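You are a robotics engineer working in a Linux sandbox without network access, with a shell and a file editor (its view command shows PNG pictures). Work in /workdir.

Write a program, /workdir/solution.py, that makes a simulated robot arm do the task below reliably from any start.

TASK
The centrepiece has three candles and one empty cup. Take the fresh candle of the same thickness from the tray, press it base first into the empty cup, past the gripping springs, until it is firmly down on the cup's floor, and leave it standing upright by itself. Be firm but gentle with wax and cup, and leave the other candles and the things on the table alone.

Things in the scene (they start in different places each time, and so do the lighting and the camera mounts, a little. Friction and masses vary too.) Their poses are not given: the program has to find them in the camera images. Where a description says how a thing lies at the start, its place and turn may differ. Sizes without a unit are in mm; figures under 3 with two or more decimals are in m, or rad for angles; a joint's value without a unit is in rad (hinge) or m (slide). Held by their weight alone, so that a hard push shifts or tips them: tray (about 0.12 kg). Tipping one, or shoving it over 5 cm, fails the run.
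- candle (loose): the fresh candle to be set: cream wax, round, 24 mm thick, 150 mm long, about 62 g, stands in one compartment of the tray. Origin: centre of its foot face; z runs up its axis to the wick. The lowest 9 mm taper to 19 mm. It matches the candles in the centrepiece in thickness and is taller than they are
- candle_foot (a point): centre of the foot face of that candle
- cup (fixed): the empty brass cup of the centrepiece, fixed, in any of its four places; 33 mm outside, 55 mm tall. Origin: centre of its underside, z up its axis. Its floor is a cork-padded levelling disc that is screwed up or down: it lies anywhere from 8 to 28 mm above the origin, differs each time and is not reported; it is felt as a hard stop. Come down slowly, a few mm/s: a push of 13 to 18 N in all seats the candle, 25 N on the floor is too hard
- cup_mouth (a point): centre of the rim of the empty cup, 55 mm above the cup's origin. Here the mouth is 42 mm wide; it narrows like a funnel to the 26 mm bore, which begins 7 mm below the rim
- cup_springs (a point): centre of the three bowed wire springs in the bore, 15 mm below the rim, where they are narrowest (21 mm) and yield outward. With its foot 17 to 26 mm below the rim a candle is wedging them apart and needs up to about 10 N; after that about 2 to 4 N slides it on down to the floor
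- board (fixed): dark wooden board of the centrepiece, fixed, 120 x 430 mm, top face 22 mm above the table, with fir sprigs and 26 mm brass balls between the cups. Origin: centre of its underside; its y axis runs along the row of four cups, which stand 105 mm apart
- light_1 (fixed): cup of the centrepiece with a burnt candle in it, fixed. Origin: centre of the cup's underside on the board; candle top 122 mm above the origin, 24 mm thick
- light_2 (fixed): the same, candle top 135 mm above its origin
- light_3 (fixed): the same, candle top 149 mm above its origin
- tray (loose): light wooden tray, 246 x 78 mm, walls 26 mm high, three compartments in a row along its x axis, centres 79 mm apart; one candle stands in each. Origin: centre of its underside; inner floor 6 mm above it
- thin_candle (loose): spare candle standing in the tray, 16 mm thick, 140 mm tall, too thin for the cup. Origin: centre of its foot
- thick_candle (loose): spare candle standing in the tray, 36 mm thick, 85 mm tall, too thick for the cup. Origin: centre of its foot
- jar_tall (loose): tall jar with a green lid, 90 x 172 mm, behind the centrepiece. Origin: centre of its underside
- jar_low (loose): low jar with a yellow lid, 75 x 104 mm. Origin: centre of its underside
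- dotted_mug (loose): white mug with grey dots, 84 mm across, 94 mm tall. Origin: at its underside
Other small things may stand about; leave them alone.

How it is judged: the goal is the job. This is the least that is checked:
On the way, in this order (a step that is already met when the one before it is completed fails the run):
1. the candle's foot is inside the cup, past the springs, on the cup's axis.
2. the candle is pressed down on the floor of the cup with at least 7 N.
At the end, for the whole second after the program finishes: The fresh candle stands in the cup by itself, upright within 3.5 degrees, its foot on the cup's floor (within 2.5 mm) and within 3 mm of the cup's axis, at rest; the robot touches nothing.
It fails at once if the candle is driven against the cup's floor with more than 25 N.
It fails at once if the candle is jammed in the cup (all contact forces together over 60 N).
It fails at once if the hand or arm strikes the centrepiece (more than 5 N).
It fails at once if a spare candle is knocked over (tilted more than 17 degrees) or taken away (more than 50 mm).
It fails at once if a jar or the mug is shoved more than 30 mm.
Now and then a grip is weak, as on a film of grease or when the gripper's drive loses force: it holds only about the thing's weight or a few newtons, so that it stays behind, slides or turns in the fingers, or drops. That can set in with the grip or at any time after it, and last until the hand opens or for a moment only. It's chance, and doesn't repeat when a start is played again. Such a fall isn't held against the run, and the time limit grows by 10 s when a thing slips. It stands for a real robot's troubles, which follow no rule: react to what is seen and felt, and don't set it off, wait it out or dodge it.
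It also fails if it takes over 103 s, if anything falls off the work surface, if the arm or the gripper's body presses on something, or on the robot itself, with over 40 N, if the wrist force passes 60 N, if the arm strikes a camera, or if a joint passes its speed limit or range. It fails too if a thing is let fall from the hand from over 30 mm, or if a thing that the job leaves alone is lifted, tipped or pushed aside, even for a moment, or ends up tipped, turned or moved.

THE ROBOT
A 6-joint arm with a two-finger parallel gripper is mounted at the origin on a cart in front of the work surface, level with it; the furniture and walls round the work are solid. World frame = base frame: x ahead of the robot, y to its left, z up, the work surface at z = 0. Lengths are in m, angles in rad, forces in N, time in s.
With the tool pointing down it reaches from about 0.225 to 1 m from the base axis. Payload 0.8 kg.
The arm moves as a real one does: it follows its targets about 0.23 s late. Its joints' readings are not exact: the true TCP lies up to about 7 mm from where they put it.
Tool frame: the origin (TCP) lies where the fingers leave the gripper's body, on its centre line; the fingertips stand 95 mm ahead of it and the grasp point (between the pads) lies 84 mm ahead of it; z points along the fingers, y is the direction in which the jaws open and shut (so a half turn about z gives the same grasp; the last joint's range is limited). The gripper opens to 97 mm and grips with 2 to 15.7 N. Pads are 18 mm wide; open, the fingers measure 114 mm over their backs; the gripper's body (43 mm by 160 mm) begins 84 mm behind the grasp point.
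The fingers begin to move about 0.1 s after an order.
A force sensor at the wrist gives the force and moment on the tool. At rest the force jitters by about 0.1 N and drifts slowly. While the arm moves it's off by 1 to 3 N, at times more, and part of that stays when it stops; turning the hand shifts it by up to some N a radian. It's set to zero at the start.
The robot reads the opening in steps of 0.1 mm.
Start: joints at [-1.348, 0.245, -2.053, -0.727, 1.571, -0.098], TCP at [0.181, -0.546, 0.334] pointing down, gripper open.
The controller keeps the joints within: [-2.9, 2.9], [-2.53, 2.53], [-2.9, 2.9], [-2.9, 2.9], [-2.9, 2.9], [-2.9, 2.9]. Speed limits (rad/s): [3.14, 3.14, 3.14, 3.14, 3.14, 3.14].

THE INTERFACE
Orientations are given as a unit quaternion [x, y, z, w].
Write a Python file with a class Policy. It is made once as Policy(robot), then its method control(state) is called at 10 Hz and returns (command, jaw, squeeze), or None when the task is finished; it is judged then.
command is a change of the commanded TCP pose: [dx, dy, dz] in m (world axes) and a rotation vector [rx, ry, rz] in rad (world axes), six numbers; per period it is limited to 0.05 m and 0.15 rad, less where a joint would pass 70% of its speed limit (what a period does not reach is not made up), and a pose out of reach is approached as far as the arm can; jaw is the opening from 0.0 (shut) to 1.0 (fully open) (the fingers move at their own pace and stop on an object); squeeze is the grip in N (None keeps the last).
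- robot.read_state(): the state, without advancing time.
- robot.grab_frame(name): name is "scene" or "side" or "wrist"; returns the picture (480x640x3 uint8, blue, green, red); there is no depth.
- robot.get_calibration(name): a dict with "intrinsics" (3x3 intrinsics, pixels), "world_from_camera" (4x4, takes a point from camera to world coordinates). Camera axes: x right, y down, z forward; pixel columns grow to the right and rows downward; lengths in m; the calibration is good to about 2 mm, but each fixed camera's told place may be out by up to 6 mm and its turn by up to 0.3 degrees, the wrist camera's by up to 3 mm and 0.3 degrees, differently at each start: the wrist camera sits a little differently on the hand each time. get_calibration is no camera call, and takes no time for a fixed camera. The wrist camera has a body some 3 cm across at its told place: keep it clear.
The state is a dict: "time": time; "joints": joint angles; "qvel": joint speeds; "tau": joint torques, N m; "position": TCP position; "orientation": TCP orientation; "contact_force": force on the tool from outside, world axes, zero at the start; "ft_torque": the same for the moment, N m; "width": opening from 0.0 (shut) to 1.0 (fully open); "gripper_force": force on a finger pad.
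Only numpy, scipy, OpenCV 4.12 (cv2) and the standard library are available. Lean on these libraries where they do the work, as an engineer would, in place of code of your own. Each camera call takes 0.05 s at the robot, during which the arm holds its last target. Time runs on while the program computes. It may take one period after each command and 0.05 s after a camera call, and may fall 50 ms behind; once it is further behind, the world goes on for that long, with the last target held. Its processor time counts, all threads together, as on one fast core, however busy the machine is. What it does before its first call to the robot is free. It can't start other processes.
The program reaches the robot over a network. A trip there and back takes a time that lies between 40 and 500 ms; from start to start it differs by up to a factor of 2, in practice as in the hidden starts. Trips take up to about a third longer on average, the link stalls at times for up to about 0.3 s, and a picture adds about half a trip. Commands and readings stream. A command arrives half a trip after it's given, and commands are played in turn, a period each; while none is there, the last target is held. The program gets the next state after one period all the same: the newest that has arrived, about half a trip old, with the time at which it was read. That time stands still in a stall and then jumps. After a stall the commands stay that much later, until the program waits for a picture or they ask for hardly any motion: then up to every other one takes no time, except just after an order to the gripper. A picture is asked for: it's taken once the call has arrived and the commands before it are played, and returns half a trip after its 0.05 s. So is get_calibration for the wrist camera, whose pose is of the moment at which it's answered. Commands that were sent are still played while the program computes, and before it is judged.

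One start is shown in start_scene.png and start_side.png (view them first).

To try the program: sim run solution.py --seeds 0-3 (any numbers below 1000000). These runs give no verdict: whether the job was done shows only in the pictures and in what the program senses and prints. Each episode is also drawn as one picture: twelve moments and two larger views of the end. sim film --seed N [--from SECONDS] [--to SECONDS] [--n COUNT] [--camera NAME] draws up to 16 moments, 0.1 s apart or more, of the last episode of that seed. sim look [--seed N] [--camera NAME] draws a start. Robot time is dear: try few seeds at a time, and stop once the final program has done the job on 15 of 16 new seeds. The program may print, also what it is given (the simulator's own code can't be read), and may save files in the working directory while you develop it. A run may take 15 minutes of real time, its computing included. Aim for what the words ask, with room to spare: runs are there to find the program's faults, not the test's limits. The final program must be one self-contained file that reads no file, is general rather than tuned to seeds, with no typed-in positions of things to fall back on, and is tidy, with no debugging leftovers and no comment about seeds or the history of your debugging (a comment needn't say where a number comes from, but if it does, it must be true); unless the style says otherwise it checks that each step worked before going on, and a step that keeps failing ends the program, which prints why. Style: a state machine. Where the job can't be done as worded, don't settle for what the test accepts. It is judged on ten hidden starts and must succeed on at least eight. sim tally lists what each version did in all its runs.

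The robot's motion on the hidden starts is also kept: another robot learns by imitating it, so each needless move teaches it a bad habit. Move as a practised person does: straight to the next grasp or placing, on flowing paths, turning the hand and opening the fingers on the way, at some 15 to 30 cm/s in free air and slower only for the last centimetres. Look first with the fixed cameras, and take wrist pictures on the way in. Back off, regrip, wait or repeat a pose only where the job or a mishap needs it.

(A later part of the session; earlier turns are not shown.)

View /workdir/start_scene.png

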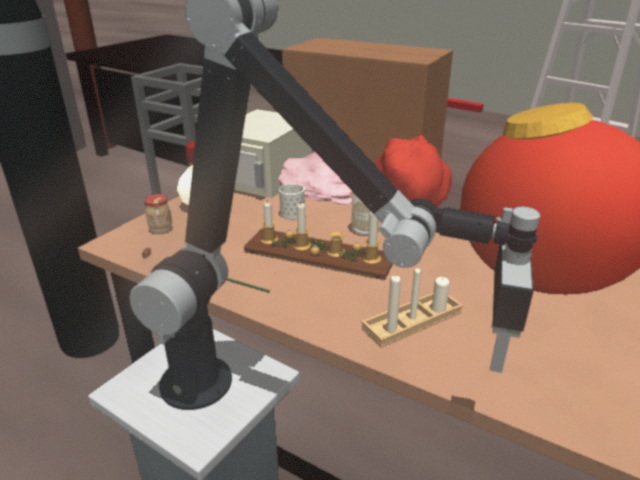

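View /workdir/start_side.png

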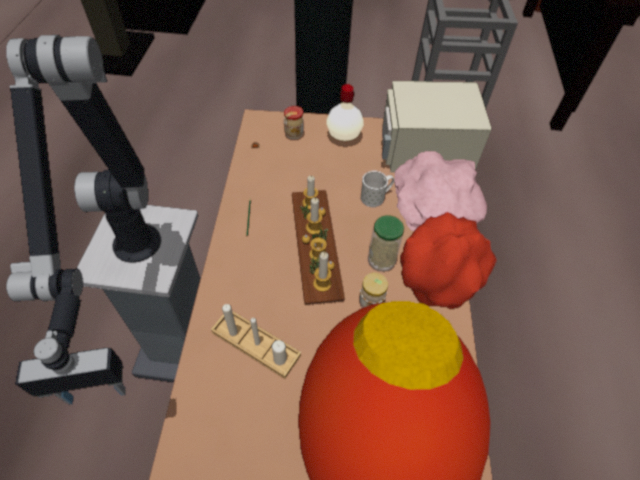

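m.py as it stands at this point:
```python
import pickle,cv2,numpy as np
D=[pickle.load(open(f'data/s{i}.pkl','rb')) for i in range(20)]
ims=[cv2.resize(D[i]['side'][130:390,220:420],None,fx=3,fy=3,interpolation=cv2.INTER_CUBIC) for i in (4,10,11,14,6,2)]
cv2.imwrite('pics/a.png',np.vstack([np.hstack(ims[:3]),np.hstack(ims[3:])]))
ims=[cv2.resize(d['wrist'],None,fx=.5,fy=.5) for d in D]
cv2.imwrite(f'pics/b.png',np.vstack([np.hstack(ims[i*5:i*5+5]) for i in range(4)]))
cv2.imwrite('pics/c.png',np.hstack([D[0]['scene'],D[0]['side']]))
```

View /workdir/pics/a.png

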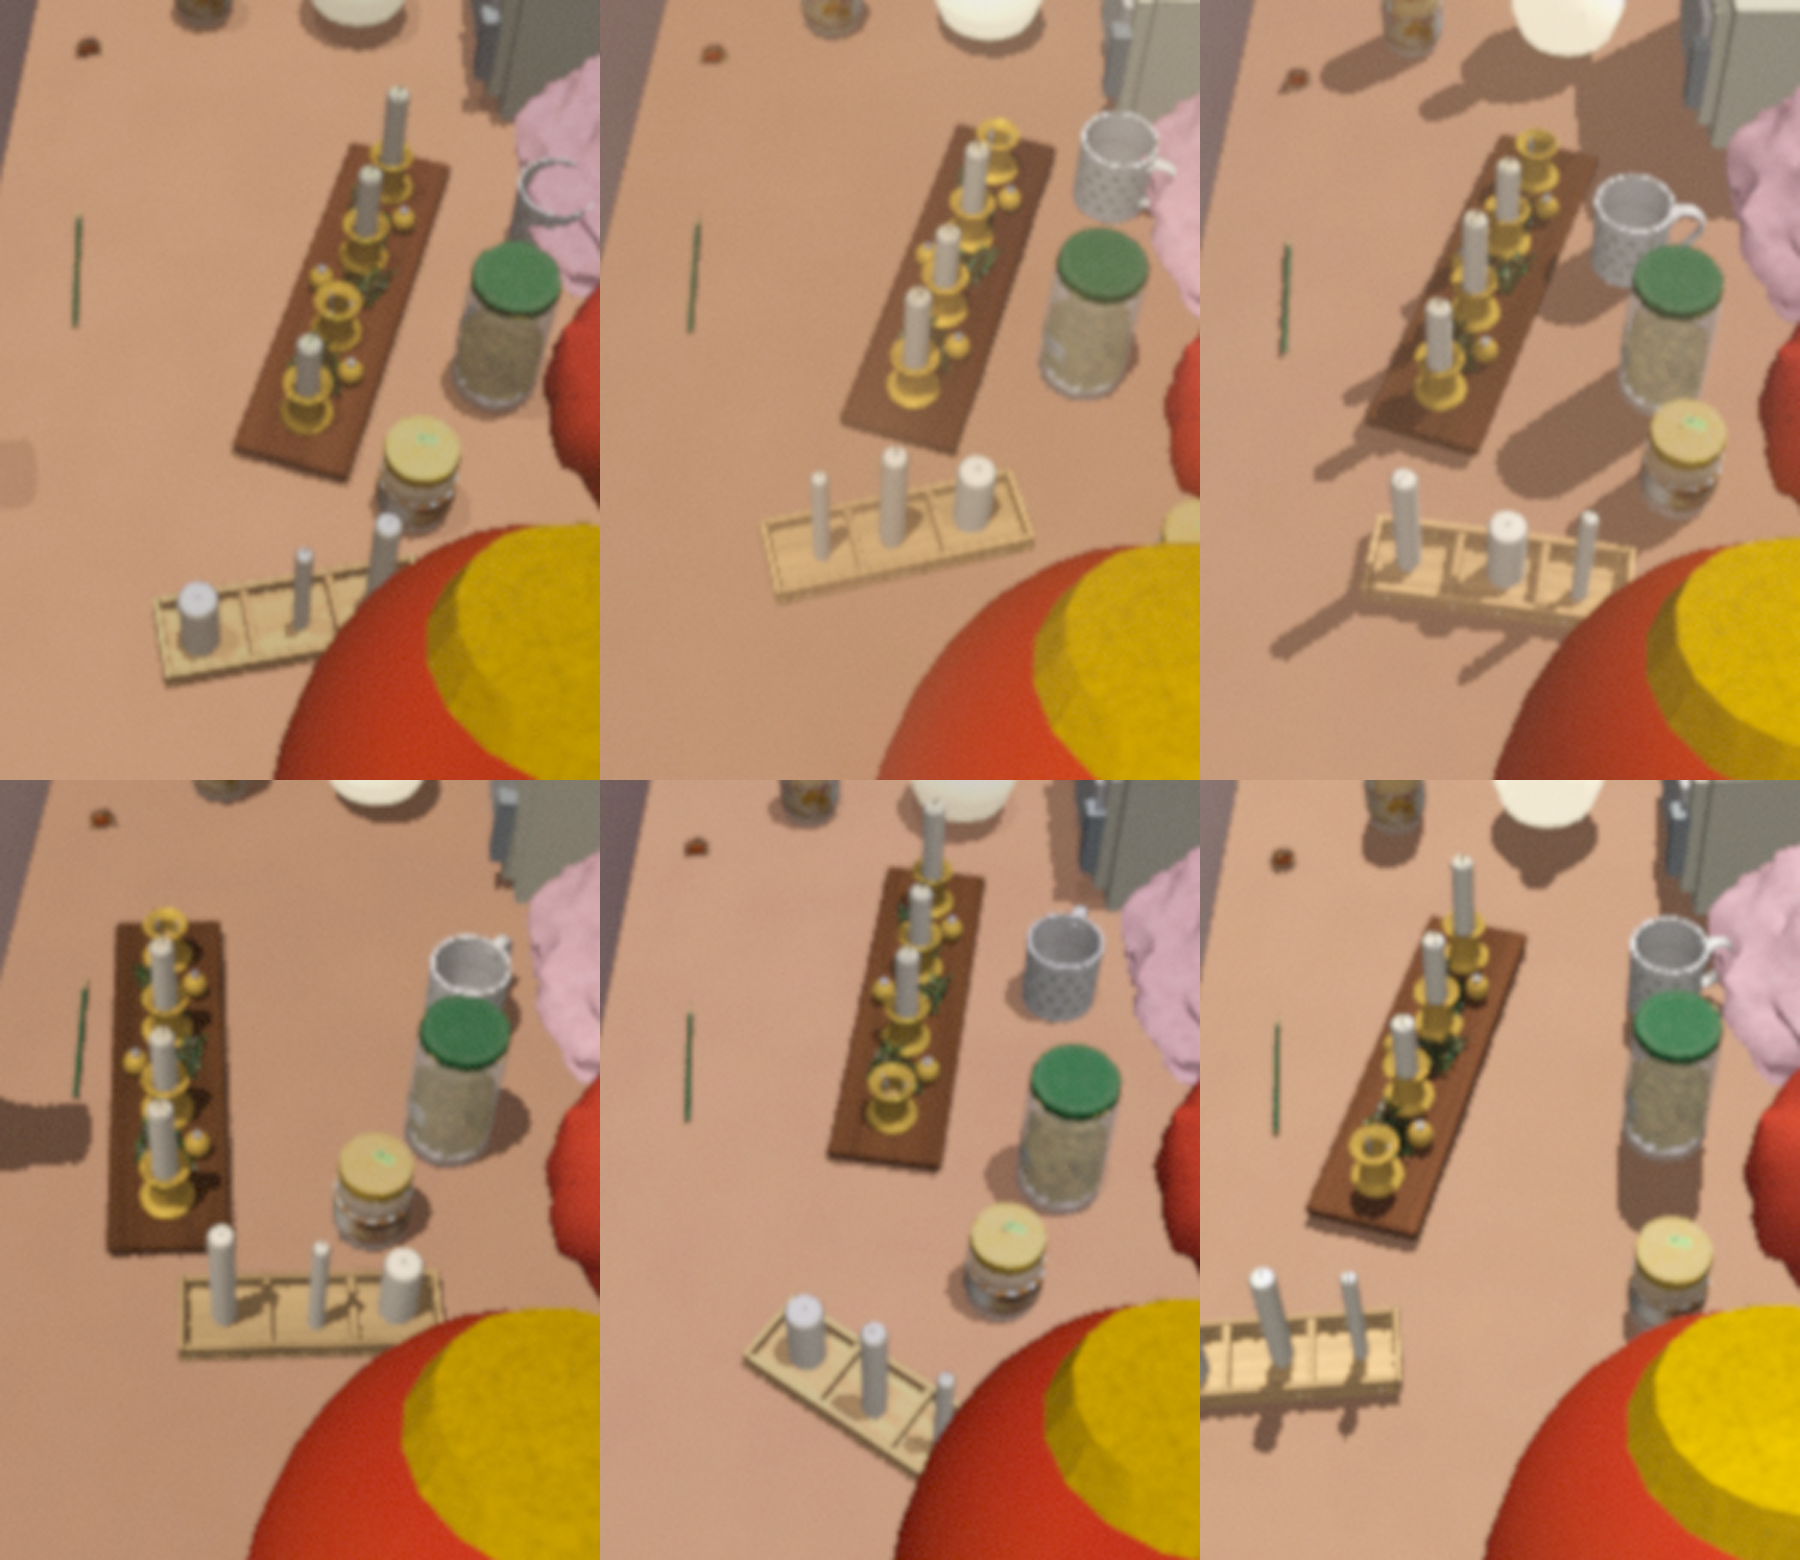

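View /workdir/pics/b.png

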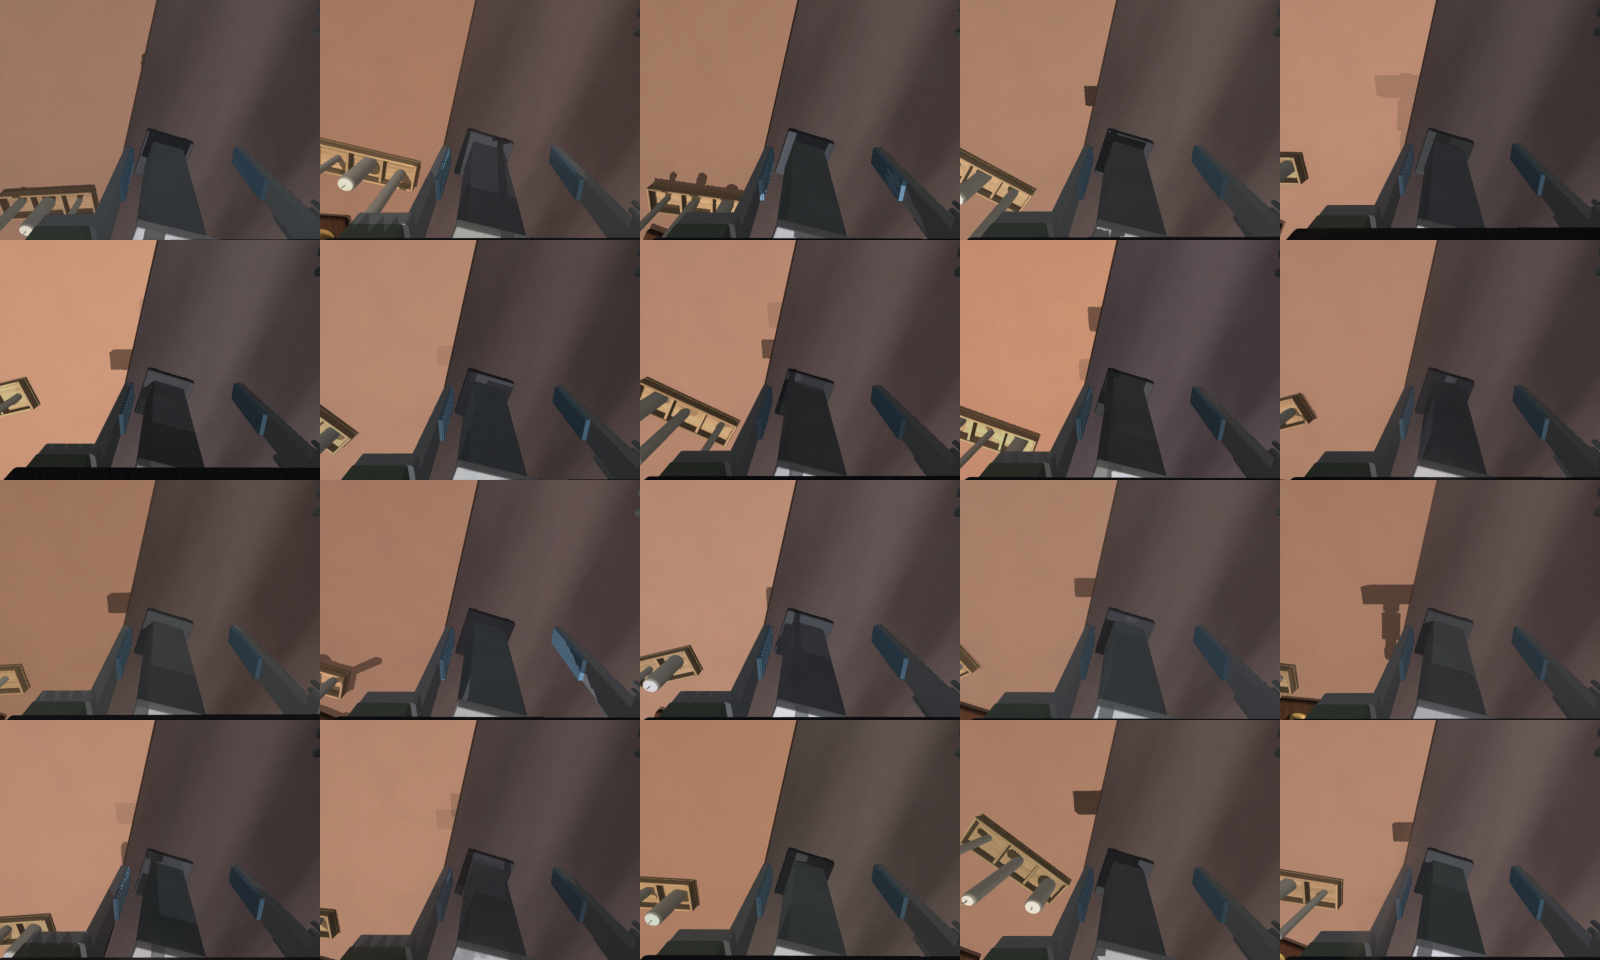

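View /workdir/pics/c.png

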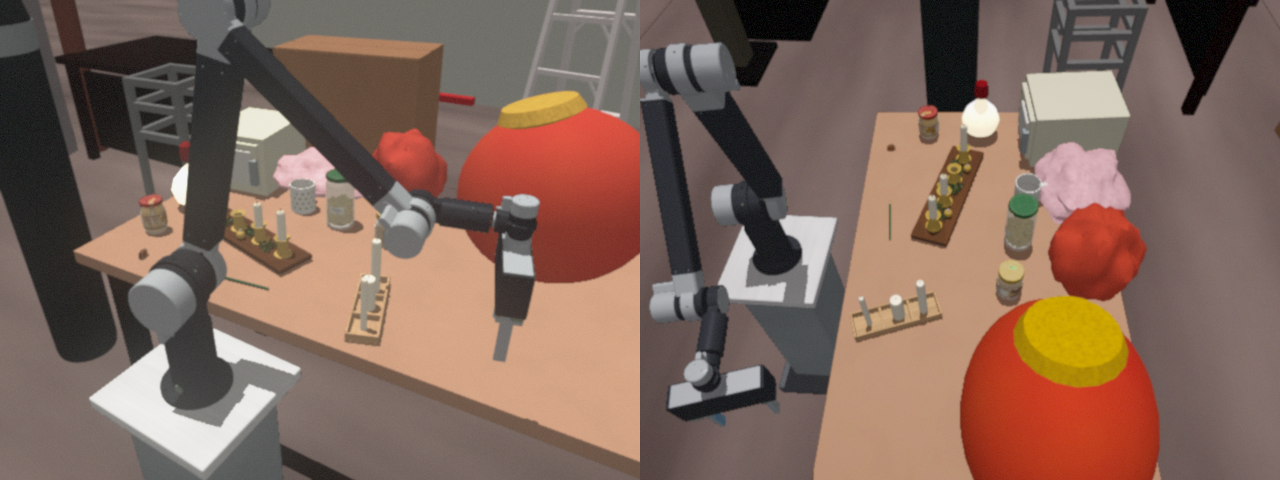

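```bash
cd /workdir; cat > m.py <<'E'
import pickle,cv2,numpy as np
np.set_printoptions(precision=3,suppress=True)
D=[pickle.load(open(f'data/s{i}.pkl','rb')) for i in range(20)]
def ray(c,uv):
    T=c['world_from_camera'];d=T[:3,:3]@np.linalg.inv(c['intrinsics'])@[*uv,1];return T[:3,3],d/np.linalg.norm(d)
def tri(a,b):
    (o,d),(p,e)=ray(D[0]['scene_cal'],a),ray(D[0]['side_cal'],b)
    t=np.linalg.lstsq(np.c_[d,-e],p-o,rcond=None)[0];print(o+t[0]*d,p+t[1]*e,t)
tri((560,193),(420,410));tri((543,103),(431,333));tri((410,165),(455,250));tri((76,252),(236,112))
for uv in [(236,112),(175,470),(520,470)]:
    o,d=ray(D[0]['side_cal'],uv);print(o-d*o[2]/d[2])
out=[]
for i in (4,10,11,14,6,2):
    im=D[i]['side'][110:390,190:420].astype(np.float32)
    s=(im.max(2)-im.min(2))/im.max(2)
    out.append(np.vstack([cv2.resize(x,None,fx=1.4,fy=1.4) for x in (cv2.applyColorMap(np.uint8(np.clip(s*400,0,255)),cv2.COLORMAP_JET),cv2.applyColorMap(np.uint8(im[...,1]),cv2.COLORMAP_JET),cv2.applyColorMap(np.uint8(np.clip((im[...,2]-im[...,1])/im[...,2]*500,0,255)),cv2.COLORMAP_JET))]))
cv2.imwrite('pics/a.png',np.hstack(out))
for d in D: print(np.median(d['side'][400:460,220:300].reshape(-1,3),0),end=' ')
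E
python3 m.py
```

View /workdir/pics/a.png

```text
[ 0.793 -0.509  0.229] [ 0.793 -0.489  0.236] [1.466 1.032]
[ 0.781 -0.434  0.448] [ 0.781 -0.427  0.452] [1.393 0.856]
[ 0.923 -0.047  0.164] [ 0.922 -0.041  0.168] [1.725 1.32 ]
[0.192 0.678 0.008] [0.19  0.683 0.015] [1.748 1.948]
[0.185 0.701 0.   ]
[ 0.262 -0.589  0.   ]
[ 1.056 -0.535  0.   ]
[119. 147. 188.] [118. 150. 196.] [133. 163. 205.] [115. 144. 186.] [118. 151. 195.] [129. 164. 213.] [127. 154. 197.] [138. 170. 213.] [127. 164. 213.] [136. 168. 213.] [114. 147. 192.] [124. 154. 197.] [131. 161. 204.] [129. 159. 201.] [110. 140. 184.] [120. 153. 196.] [119. 151. 195.] [109. 143. 191.] [121. 151. 195.] [108. 136. 178.] 
/workdir/m.py:16: RuntimeWarning: divide by zero encountered in divide
  out.append(np.vstack([cv2.resize(x,None,fx=1.4,fy=1.4) for x in (cv2.applyColorMap(np.uint8(np.clip(s*400,0,255)),cv2.COLORMAP_JET),cv2.applyColorMap(np.uint8(im[...,1]),cv2.COLORMAP_JET),cv2.applyColorMap(np.uint8(np.clip((im[...,2]-im[...,1])/im[...,2]*500,0,255)),cv2.COLORMAP_JET))]))
/workdir/m.py:16: RuntimeWarning: invalid value encountered in divide
  out.append(np.vstack([cv2.resize(x,None,fx=1.4,fy=1.4) for x in (cv2.applyColorMap(np.uint8(np.clip(s*400,0,255)),cv2.COLORMAP_JET),cv2.applyColorMap(np.uint8(im[...,1]),cv2.COLORMAP_JET),cv2.applyColorMap(np.uint8(np.clip((im[...,2]-im[...,1])/im[...,2]*500,0,255)),cv2.COLORMAP_JET))]))
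/workdir/m.py:16: RuntimeWarning: invalid value encountered in cast
  out.append(np.vstack([cv2.resize(x,None,fx=1.4,fy=1.4) for x in (cv2.applyColorMap(np.uint8(np.clip(s*400,0,255)),cv2.COLORMAP_JET),cv2.applyColorMap(np.uint8(im[...,1]),cv2.COLORMAP_JET),cv2.applyColorMap(np.uint8(np.clip((im[...,2]-im[...,1])/im[...,2]*500,0,255)),cv2.COLORMAP_JET))]))
```

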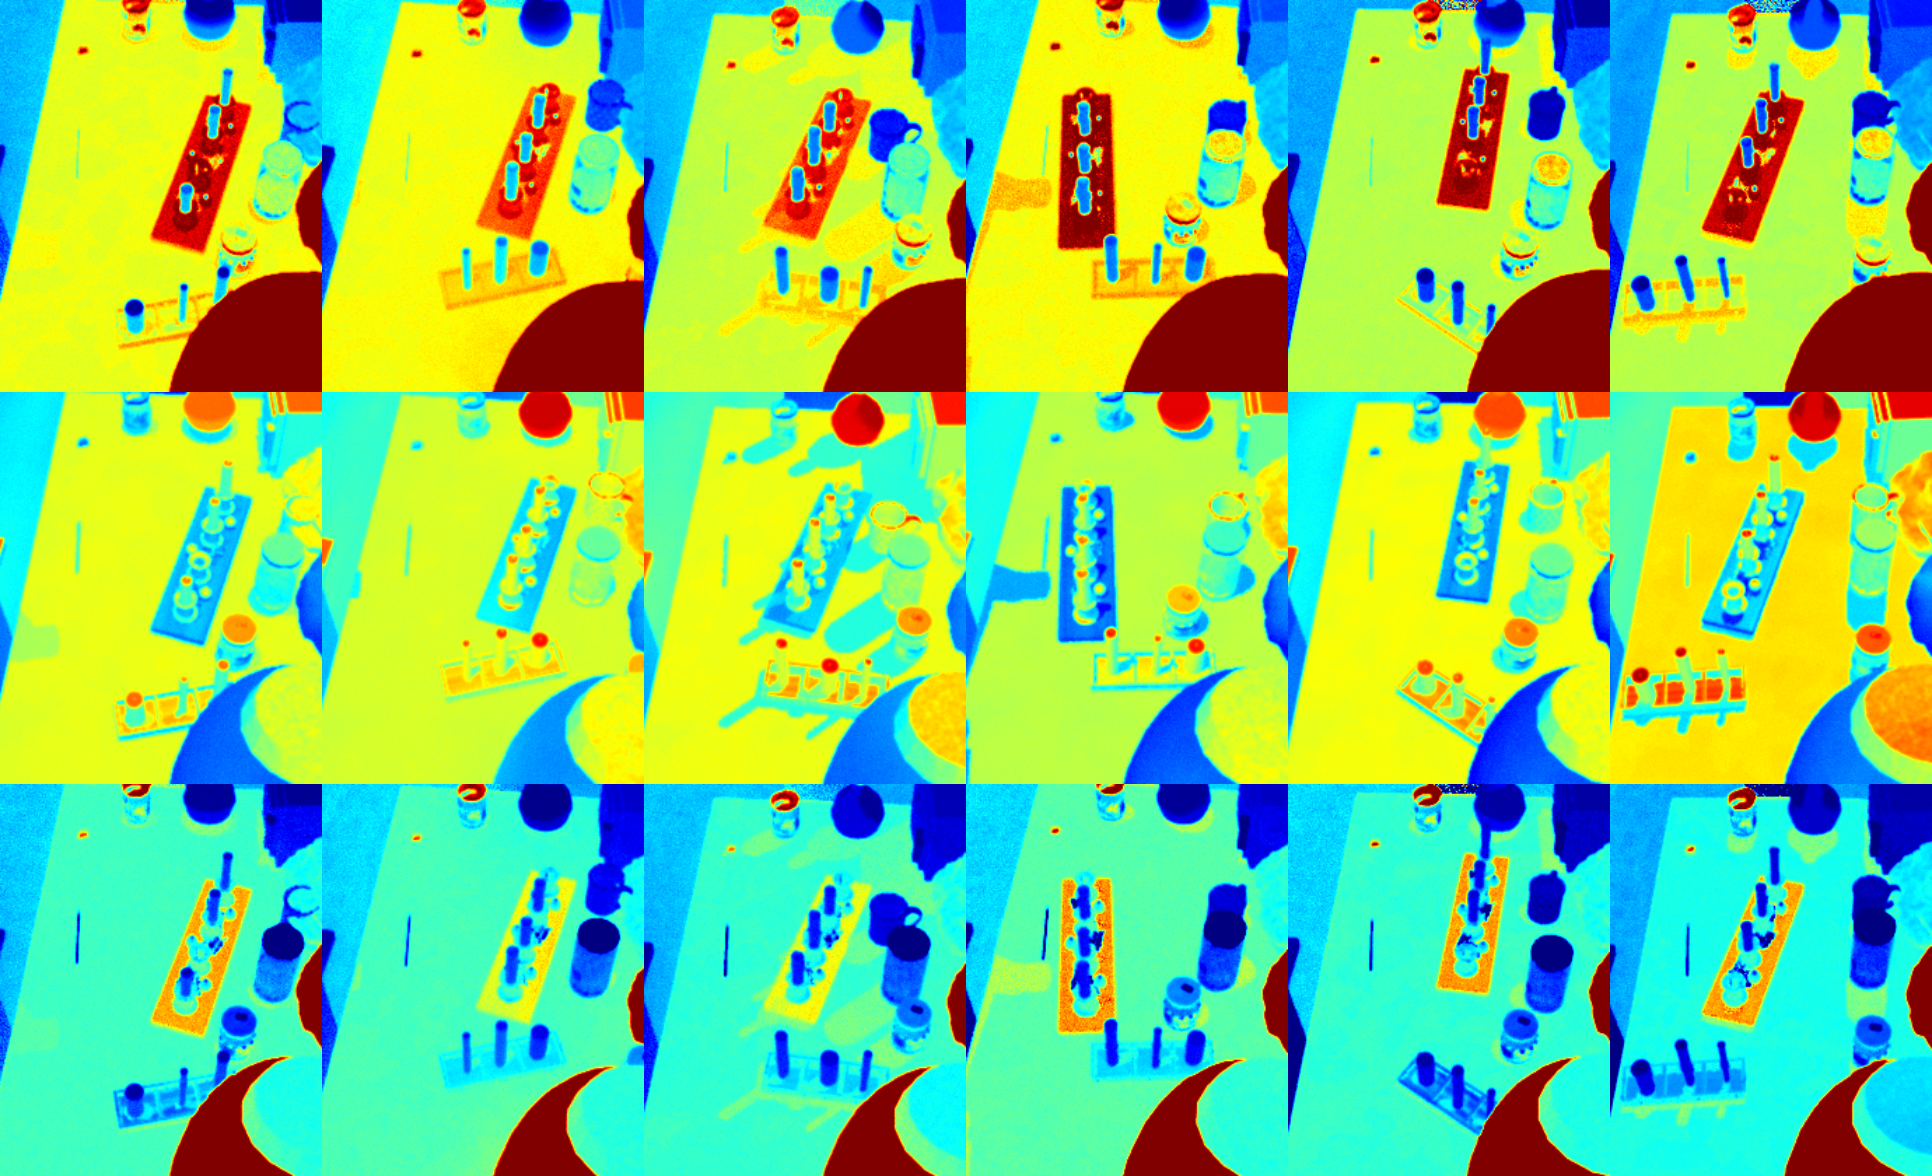

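```bash
cd /workdir; cat > vis.py <<'E'
import cv2
import numpy as np
from scipy.ndimage import map_coordinates
from scipy.spatial.transform import Rotation

cv2.setNumThreads(1)
UP = np.array([0.0, 0.0, 1.0])
CANDLE_RADIUS, CANDLE_LENGTH = 0.012, 0.150
SPARES = ((0.008, 0.140), (0.018, 0.085))
TRAY_FLOOR, TRAY_PITCH = 0.006, 0.079
BOARD_SIZE, BOARD_TOP, CUP_PITCH = (0.120, 0.430), 0.022, 0.105
RIM_HEIGHT = BOARD_TOP + 0.055
REACH = (0.225, 1.0)

def unit(v):
    return v / np.linalg.norm(v, axis=-1, keepdims=True)

class View:
    """A picture with the pose it was taken from, and colour ratios that shadows do not change."""

    def __init__(self, picture, intrinsics, world_from_camera):
        self.intrinsics = np.asarray(intrinsics)
        self.axes, self.eye = world_from_camera[:3, :3], world_from_camera[:3, 3]
        self.colour = cv2.GaussianBlur(picture.astype(np.float32), (0, 0), 0.6) + 1.0
        blue, green, red = cv2.split(self.colour)
        self.warmth = 1.0 - blue / red
        self.redness = 1.0 - green / red

    def project(self, points):
        seen = (points - self.eye) @ self.axes @ self.intrinsics.T
        return seen[..., :2] / seen[..., 2:]

    def rays(self, pixels):
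        flat = np.concatenate([pixels, np.ones_like(pixels[..., :1])], axis=-1)
        return unit(flat @ np.linalg.inv(self.intrinsics).T @ self.axes.T)

    def on_level(self, pixels, height):
        rays = self.rays(np.asarray(pixels, float))
        return self.eye + rays * (height - self.eye[2]) / rays[..., 2:]

    def sample(self, image, points):
        pixels = self.project(points)
        return map_coordinates(image, [pixels[..., 1], pixels[..., 0]], order=1, mode="nearest")

    def table_tint(self):
        """Warmth and redness of the bare work surface, which fills most of the space ahead."""
        x, y = np.meshgrid(np.linspace(REACH[0], 0.7, 20), np.linspace(-0.5, 0.5, 40))
        points = np.stack([x, y, 0 * x], axis=-1)
        return [float(np.median(self.sample(image, points))) for image in (self.warmth, self.redness)]

def waxiness(view, table_warmth):
    return np.clip((table_warmth - 0.03 - view.warmth) / 0.2, 0.0, 1.0)

def find_board(view, tint):
    """The board's centre and the direction of its row of cups, or None."""
    wood = (view.warmth > tint[0] + 0.06) & (view.redness > tint[1] + 0.05) & (view.redness < tint[1] + 0.28)
    wood = cv2.morphologyEx(wood.astype(np.uint8), cv2.MORPH_OPEN, np.ones((3, 3), np.uint8))
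    wood = cv2.morphologyEx(wood, cv2.MORPH_CLOSE, np.ones((9, 9), np.uint8))
    best, least = None, 0.04
    for contour in cv2.findContours(wood, cv2.RETR_EXTERNAL, cv2.CHAIN_APPROX_SIMPLE)[0]:
        hull = cv2.convexHull(contour)[:, 0]
        if cv2.contourArea(hull) < 500:
            continue
        low, high = (view.on_level(hull, z)[:, :2].astype(np.float32) * 1000 for z in (0.0, BOARD_TOP))
        area, footprint = cv2.intersectConvexConvex(low, high)
        if area <= 0:
            continue
        corners = cv2.boxPoints(cv2.minAreaRect(footprint)).astype(float) / 1000
        short, long = sorted(np.diff(corners[:3], axis=0), key=np.linalg.norm)
        misfit = np.abs(np.linalg.norm([short, long], axis=1) - BOARD_SIZE).sum()
        if misfit < least:
            best, least = (np.append(corners.mean(axis=0), 0.0), np.append(unit(long), 0.0)), misfit
    print('misfit %.4f'%least,end=' ')
    return best

def find_empty_cup(view, wax, board):
    centre, row = board
    mouths = centre + np.outer(np.arange(4) - 1.5, row) * CUP_PITCH + RIM_HEIGHT * UP
    across = unit(np.cross(centre - view.eye, UP))
    stems = mouths[:, None, None] + np.linspace(-0.008, 0.008, 5)[:, None, None] * across + np.linspace(0.02, 0.06, 9)[:, None] * UP
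    filled = view.sample(wax, stems).mean(axis=2).max(axis=1)
    print(filled,end=' ')
    order = np.argsort(filled)
    return mouths[order[0]] if filled[order[1]] - filled[order[0]] > 0.3 else None

def standing_candles(view, wax, radius, length):
    """Places where a candle of that size might stand in the tray, as (score, top), best first."""
    narrow = cv2.morphologyEx(wax, cv2.MORPH_TOPHAT, np.ones((1, 25), np.uint8))
    tops = view.on_level(np.argwhere(narrow > 0.6)[:, ::-1], TRAY_FLOOR + length)
    tops = tops[(tops[:, 0] > 0.15) & (np.linalg.norm(tops[:, :2], axis=1) < REACH[1])]
    across = unit(np.cross(tops - view.eye, UP))
    away = np.cross(UP, across)
    evidence = np.where(view.warmth > 0.75, np.float32(0.4), wax)
    def mean_at(offsets):
        a, b, c = np.array(offsets).T[..., None, None]
        return view.sample(evidence, tops + a * across + b * away + c * UP).mean(axis=0)
    levels = np.linspace(0.02 - length, 0.0, 8)
    inner, outer = radius - 0.003, radius + 0.003
    flanks = (mean_at([(s * inner, 0, z) for s in (-1, 0, 1) for z in levels])
              - mean_at([(s * outer, 0, z) for s in (-1, 1) for z in levels]))
    head = mean_at([(0, inner, 0)]) - mean_at([(0, outer + 0.002, 0)])
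    foot = mean_at([(0, 0, 0.01 - length)]) - mean_at([(0, -outer, -length)])
    scores = 0.6 * flanks + 0.25 * head + 0.15 * foot
    found = []
    while len(found) < 10 and scores.size and scores.max() > 0.25:
        best = scores.argmax()
        found.append((scores[best], tops[best]))
        scores[np.linalg.norm(tops - tops[best], axis=1) < 0.025] = 0.0
    return found

def find_fresh_candle(view, wax, board):
    import itertools
    centre, row = board
    def off_board(top):
        return abs((top - centre) @ row) > BOARD_SIZE[1] / 2 + 0.02 or abs(np.cross(top - centre, row)[2]) > BOARD_SIZE[0] / 2 + 0.02
    kinds = [[c for c in standing_candles(view, wax, *size) if off_board(c[1])] for size in ((CANDLE_RADIUS, CANDLE_LENGTH), *SPARES)]
    best=[]
    for trio in itertools.product(*kinds):
        P=np.array([c[1][:2] for c in trio])
        d=np.sort(np.linalg.norm(P-np.roll(P,1,0),axis=1))
        e=np.abs(d-np.array([1,1,2])*TRAY_PITCH).max()
        if e<0.03: best.append((sum(c[0] for c in trio),np.array([c[0] for c in trio]),d,np.array([c[1] for c in trio])))
    best.sort(key=lambda b:-b[0])
    if not best: return None
    sec=[b[0] for b in best if np.linalg.norm(b[3][0]-best[0][3][0])>0.04]
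    print(best[0][1],best[0][2],'margin %.2f'%(best[0][0]-(sec[0] if sec else 0)),end=' ')
    return best[0][3]
E
cat > t.py <<'E'
import pickle,time
from vis import *
np.set_printoptions(precision=3,suppress=True,linewidth=200)
ims=[]
for i in range(20):
    d=pickle.load(open(f'data/s{i}.pkl','rb'));t=time.time()
    v=View(d['side'],**d['side_cal']);tint=v.table_tint();wax=waxiness(v,tint[0])
    b=find_board(v,tint);m=find_empty_cup(v,wax,b);c=find_fresh_candle(v,wax,b)
    print(i,m[:2],c[0,:2],'%.3f'%(time.time()-t))
    im=cv2.resize(d['side'],None,fx=2,fy=2)
    for p,col in zip([m,*c],[(255,0,0),(0,255,0),(0,0,255),(0,0,0)]): cv2.circle(im,tuple(np.int32(v.project(p)*2+1)),3,col,-1)
    ims.append(cv2.resize(im[260:820,360:820],None,fx=.8,fy=.8))
cv2.imwrite(f'pics/a.png',np.vstack([np.hstack(ims[i*5:i*5+5]) for i in range(4)]))
E
python3 t.py
```

View /workdir/pics/a.png

```text
misfit 0.0127 [1.    0.993 0.    0.999] [0.836 0.852 0.864] [0.072 0.083 0.154] margin 0.58 0 [0.519 0.334] [ 0.47  -0.164] 0.024
misfit 0.0124 [0.    0.998 0.994 0.993] [0.867 0.882 0.873] [0.077 0.078 0.155] margin 0.61 1 [0.429 0.258] [ 0.337 -0.309] 0.025
misfit 0.0050 [0.023 0.994 0.994 0.979] [0.829 0.831 0.821] [0.074 0.086 0.16 ] margin 0.55 2 [0.459 0.022] [ 0.393 -0.184] 0.020
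misfit 0.0152 [0.996 0.997 0.985 0.092] [0.827 0.822 0.839] [0.068 0.084 0.152] margin 0.50 3 [0.42  0.065] [ 0.394 -0.228] 0.022
misfit 0.0098 [0.897 0.    0.803 0.824] [0.435 0.709 0.772] [0.087 0.093 0.177] margin 0.23 4 [0.608 0.084] [ 0.671 -0.187] 0.016
misfit 0.0078 [0.851 0.851 0.    0.889] [0.767 0.775 0.841] [0.066 0.092 0.158] margin 0.47 5 [0.477 0.328] [ 0.624 -0.214] 0.024
misfit 0.0095 [0.003 1.    1.    1.   ] [0.865 0.57  0.864] [0.071 0.083 0.154] margin 0.45 6 [0.56  0.097] [ 0.571 -0.233] 0.022
misfit 0.0097 [0.741 0.698 0.768 0.08 ] [0.792 0.773 0.834] [0.067 0.093 0.159] margin 0.42 7 [0.575 0.421] [ 0.42  -0.277] 0.018
misfit 0.0108 [0.765 0.813 0.708 0.   ] [0.638 0.642 0.685] [0.077 0.081 0.157] margin 0.36 8 [0.542 0.113] [ 0.526 -0.225] 0.019
misfit 0.0103 [0.72  0.    0.733 0.827] [0.668 0.626 0.706] [0.082 0.083 0.165] margin 0.31 9 [0.459 0.283] [ 0.502 -0.249] 0.019
misfit 0.0197 [0.798 0.897 0.92  0.   ] [0.624 0.632 0.773] [0.068 0.08  0.148] margin 0.37 10 [0.629 0.352] [ 0.575 -0.131] 0.019
misfit 0.0093 [0.902 0.892 0.908 0.   ] [0.785 0.777 0.813] [0.071 0.09  0.16 ] margin 0.54 11 [0.581 0.345] [ 0.503 -0.157] 0.020
misfit 0.0146 [0.976 0.07  0.991 0.983] [0.817 0.805 0.867] [0.075 0.078 0.154] margin 0.51 12 [0.432 0.108] [ 0.557 -0.149] 0.020
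misfit 0.0065 [0.988 0.994 0.995 0.   ] [0.829 0.832 0.882] [0.079 0.08  0.158] margin 0.60 13 [0.524 0.322] [ 0.653 -0.082] 0.023
misfit 0.0132 [0.    1.    0.997 1.   ] [0.905 0.85  0.893] [0.077 0.087 0.163] margin 0.63 14 [0.401 0.263] [ 0.531 -0.164] 0.020
misfit 0.0116 [1.    0.998 0.999 0.   ] [0.876 0.832 0.865] [0.072 0.079 0.151] margin 0.58 15 [0.491 0.313] [ 0.499 -0.129] 0.024
misfit 0.0099 [0.986 0.    0.994 0.99 ] [0.846 0.818 0.859] [0.08  0.083 0.163] margin 0.55 16 [0.509 0.154] [ 0.534 -0.156] 0.020
misfit 0.0139 [0.96  0.    0.958 0.972] [0.85  0.858 0.876] [0.076 0.092 0.167] margin 0.61 17 [0.529 0.185] [ 0.507 -0.255] 0.022
misfit 0.0063 [0.962 0.    0.983 0.964] [0.836 0.862 0.883] [0.083 0.089 0.172] margin 0.53 18 [0.555 0.126] [ 0.397 -0.372] 0.021
misfit 0.0107 [0.998 0.    1.    1.   ] [0.897 0.899 0.935] [0.075 0.088 0.163] margin 0.65 19 [0.545 0.082] [ 0.588 -0.255] 0.020
```

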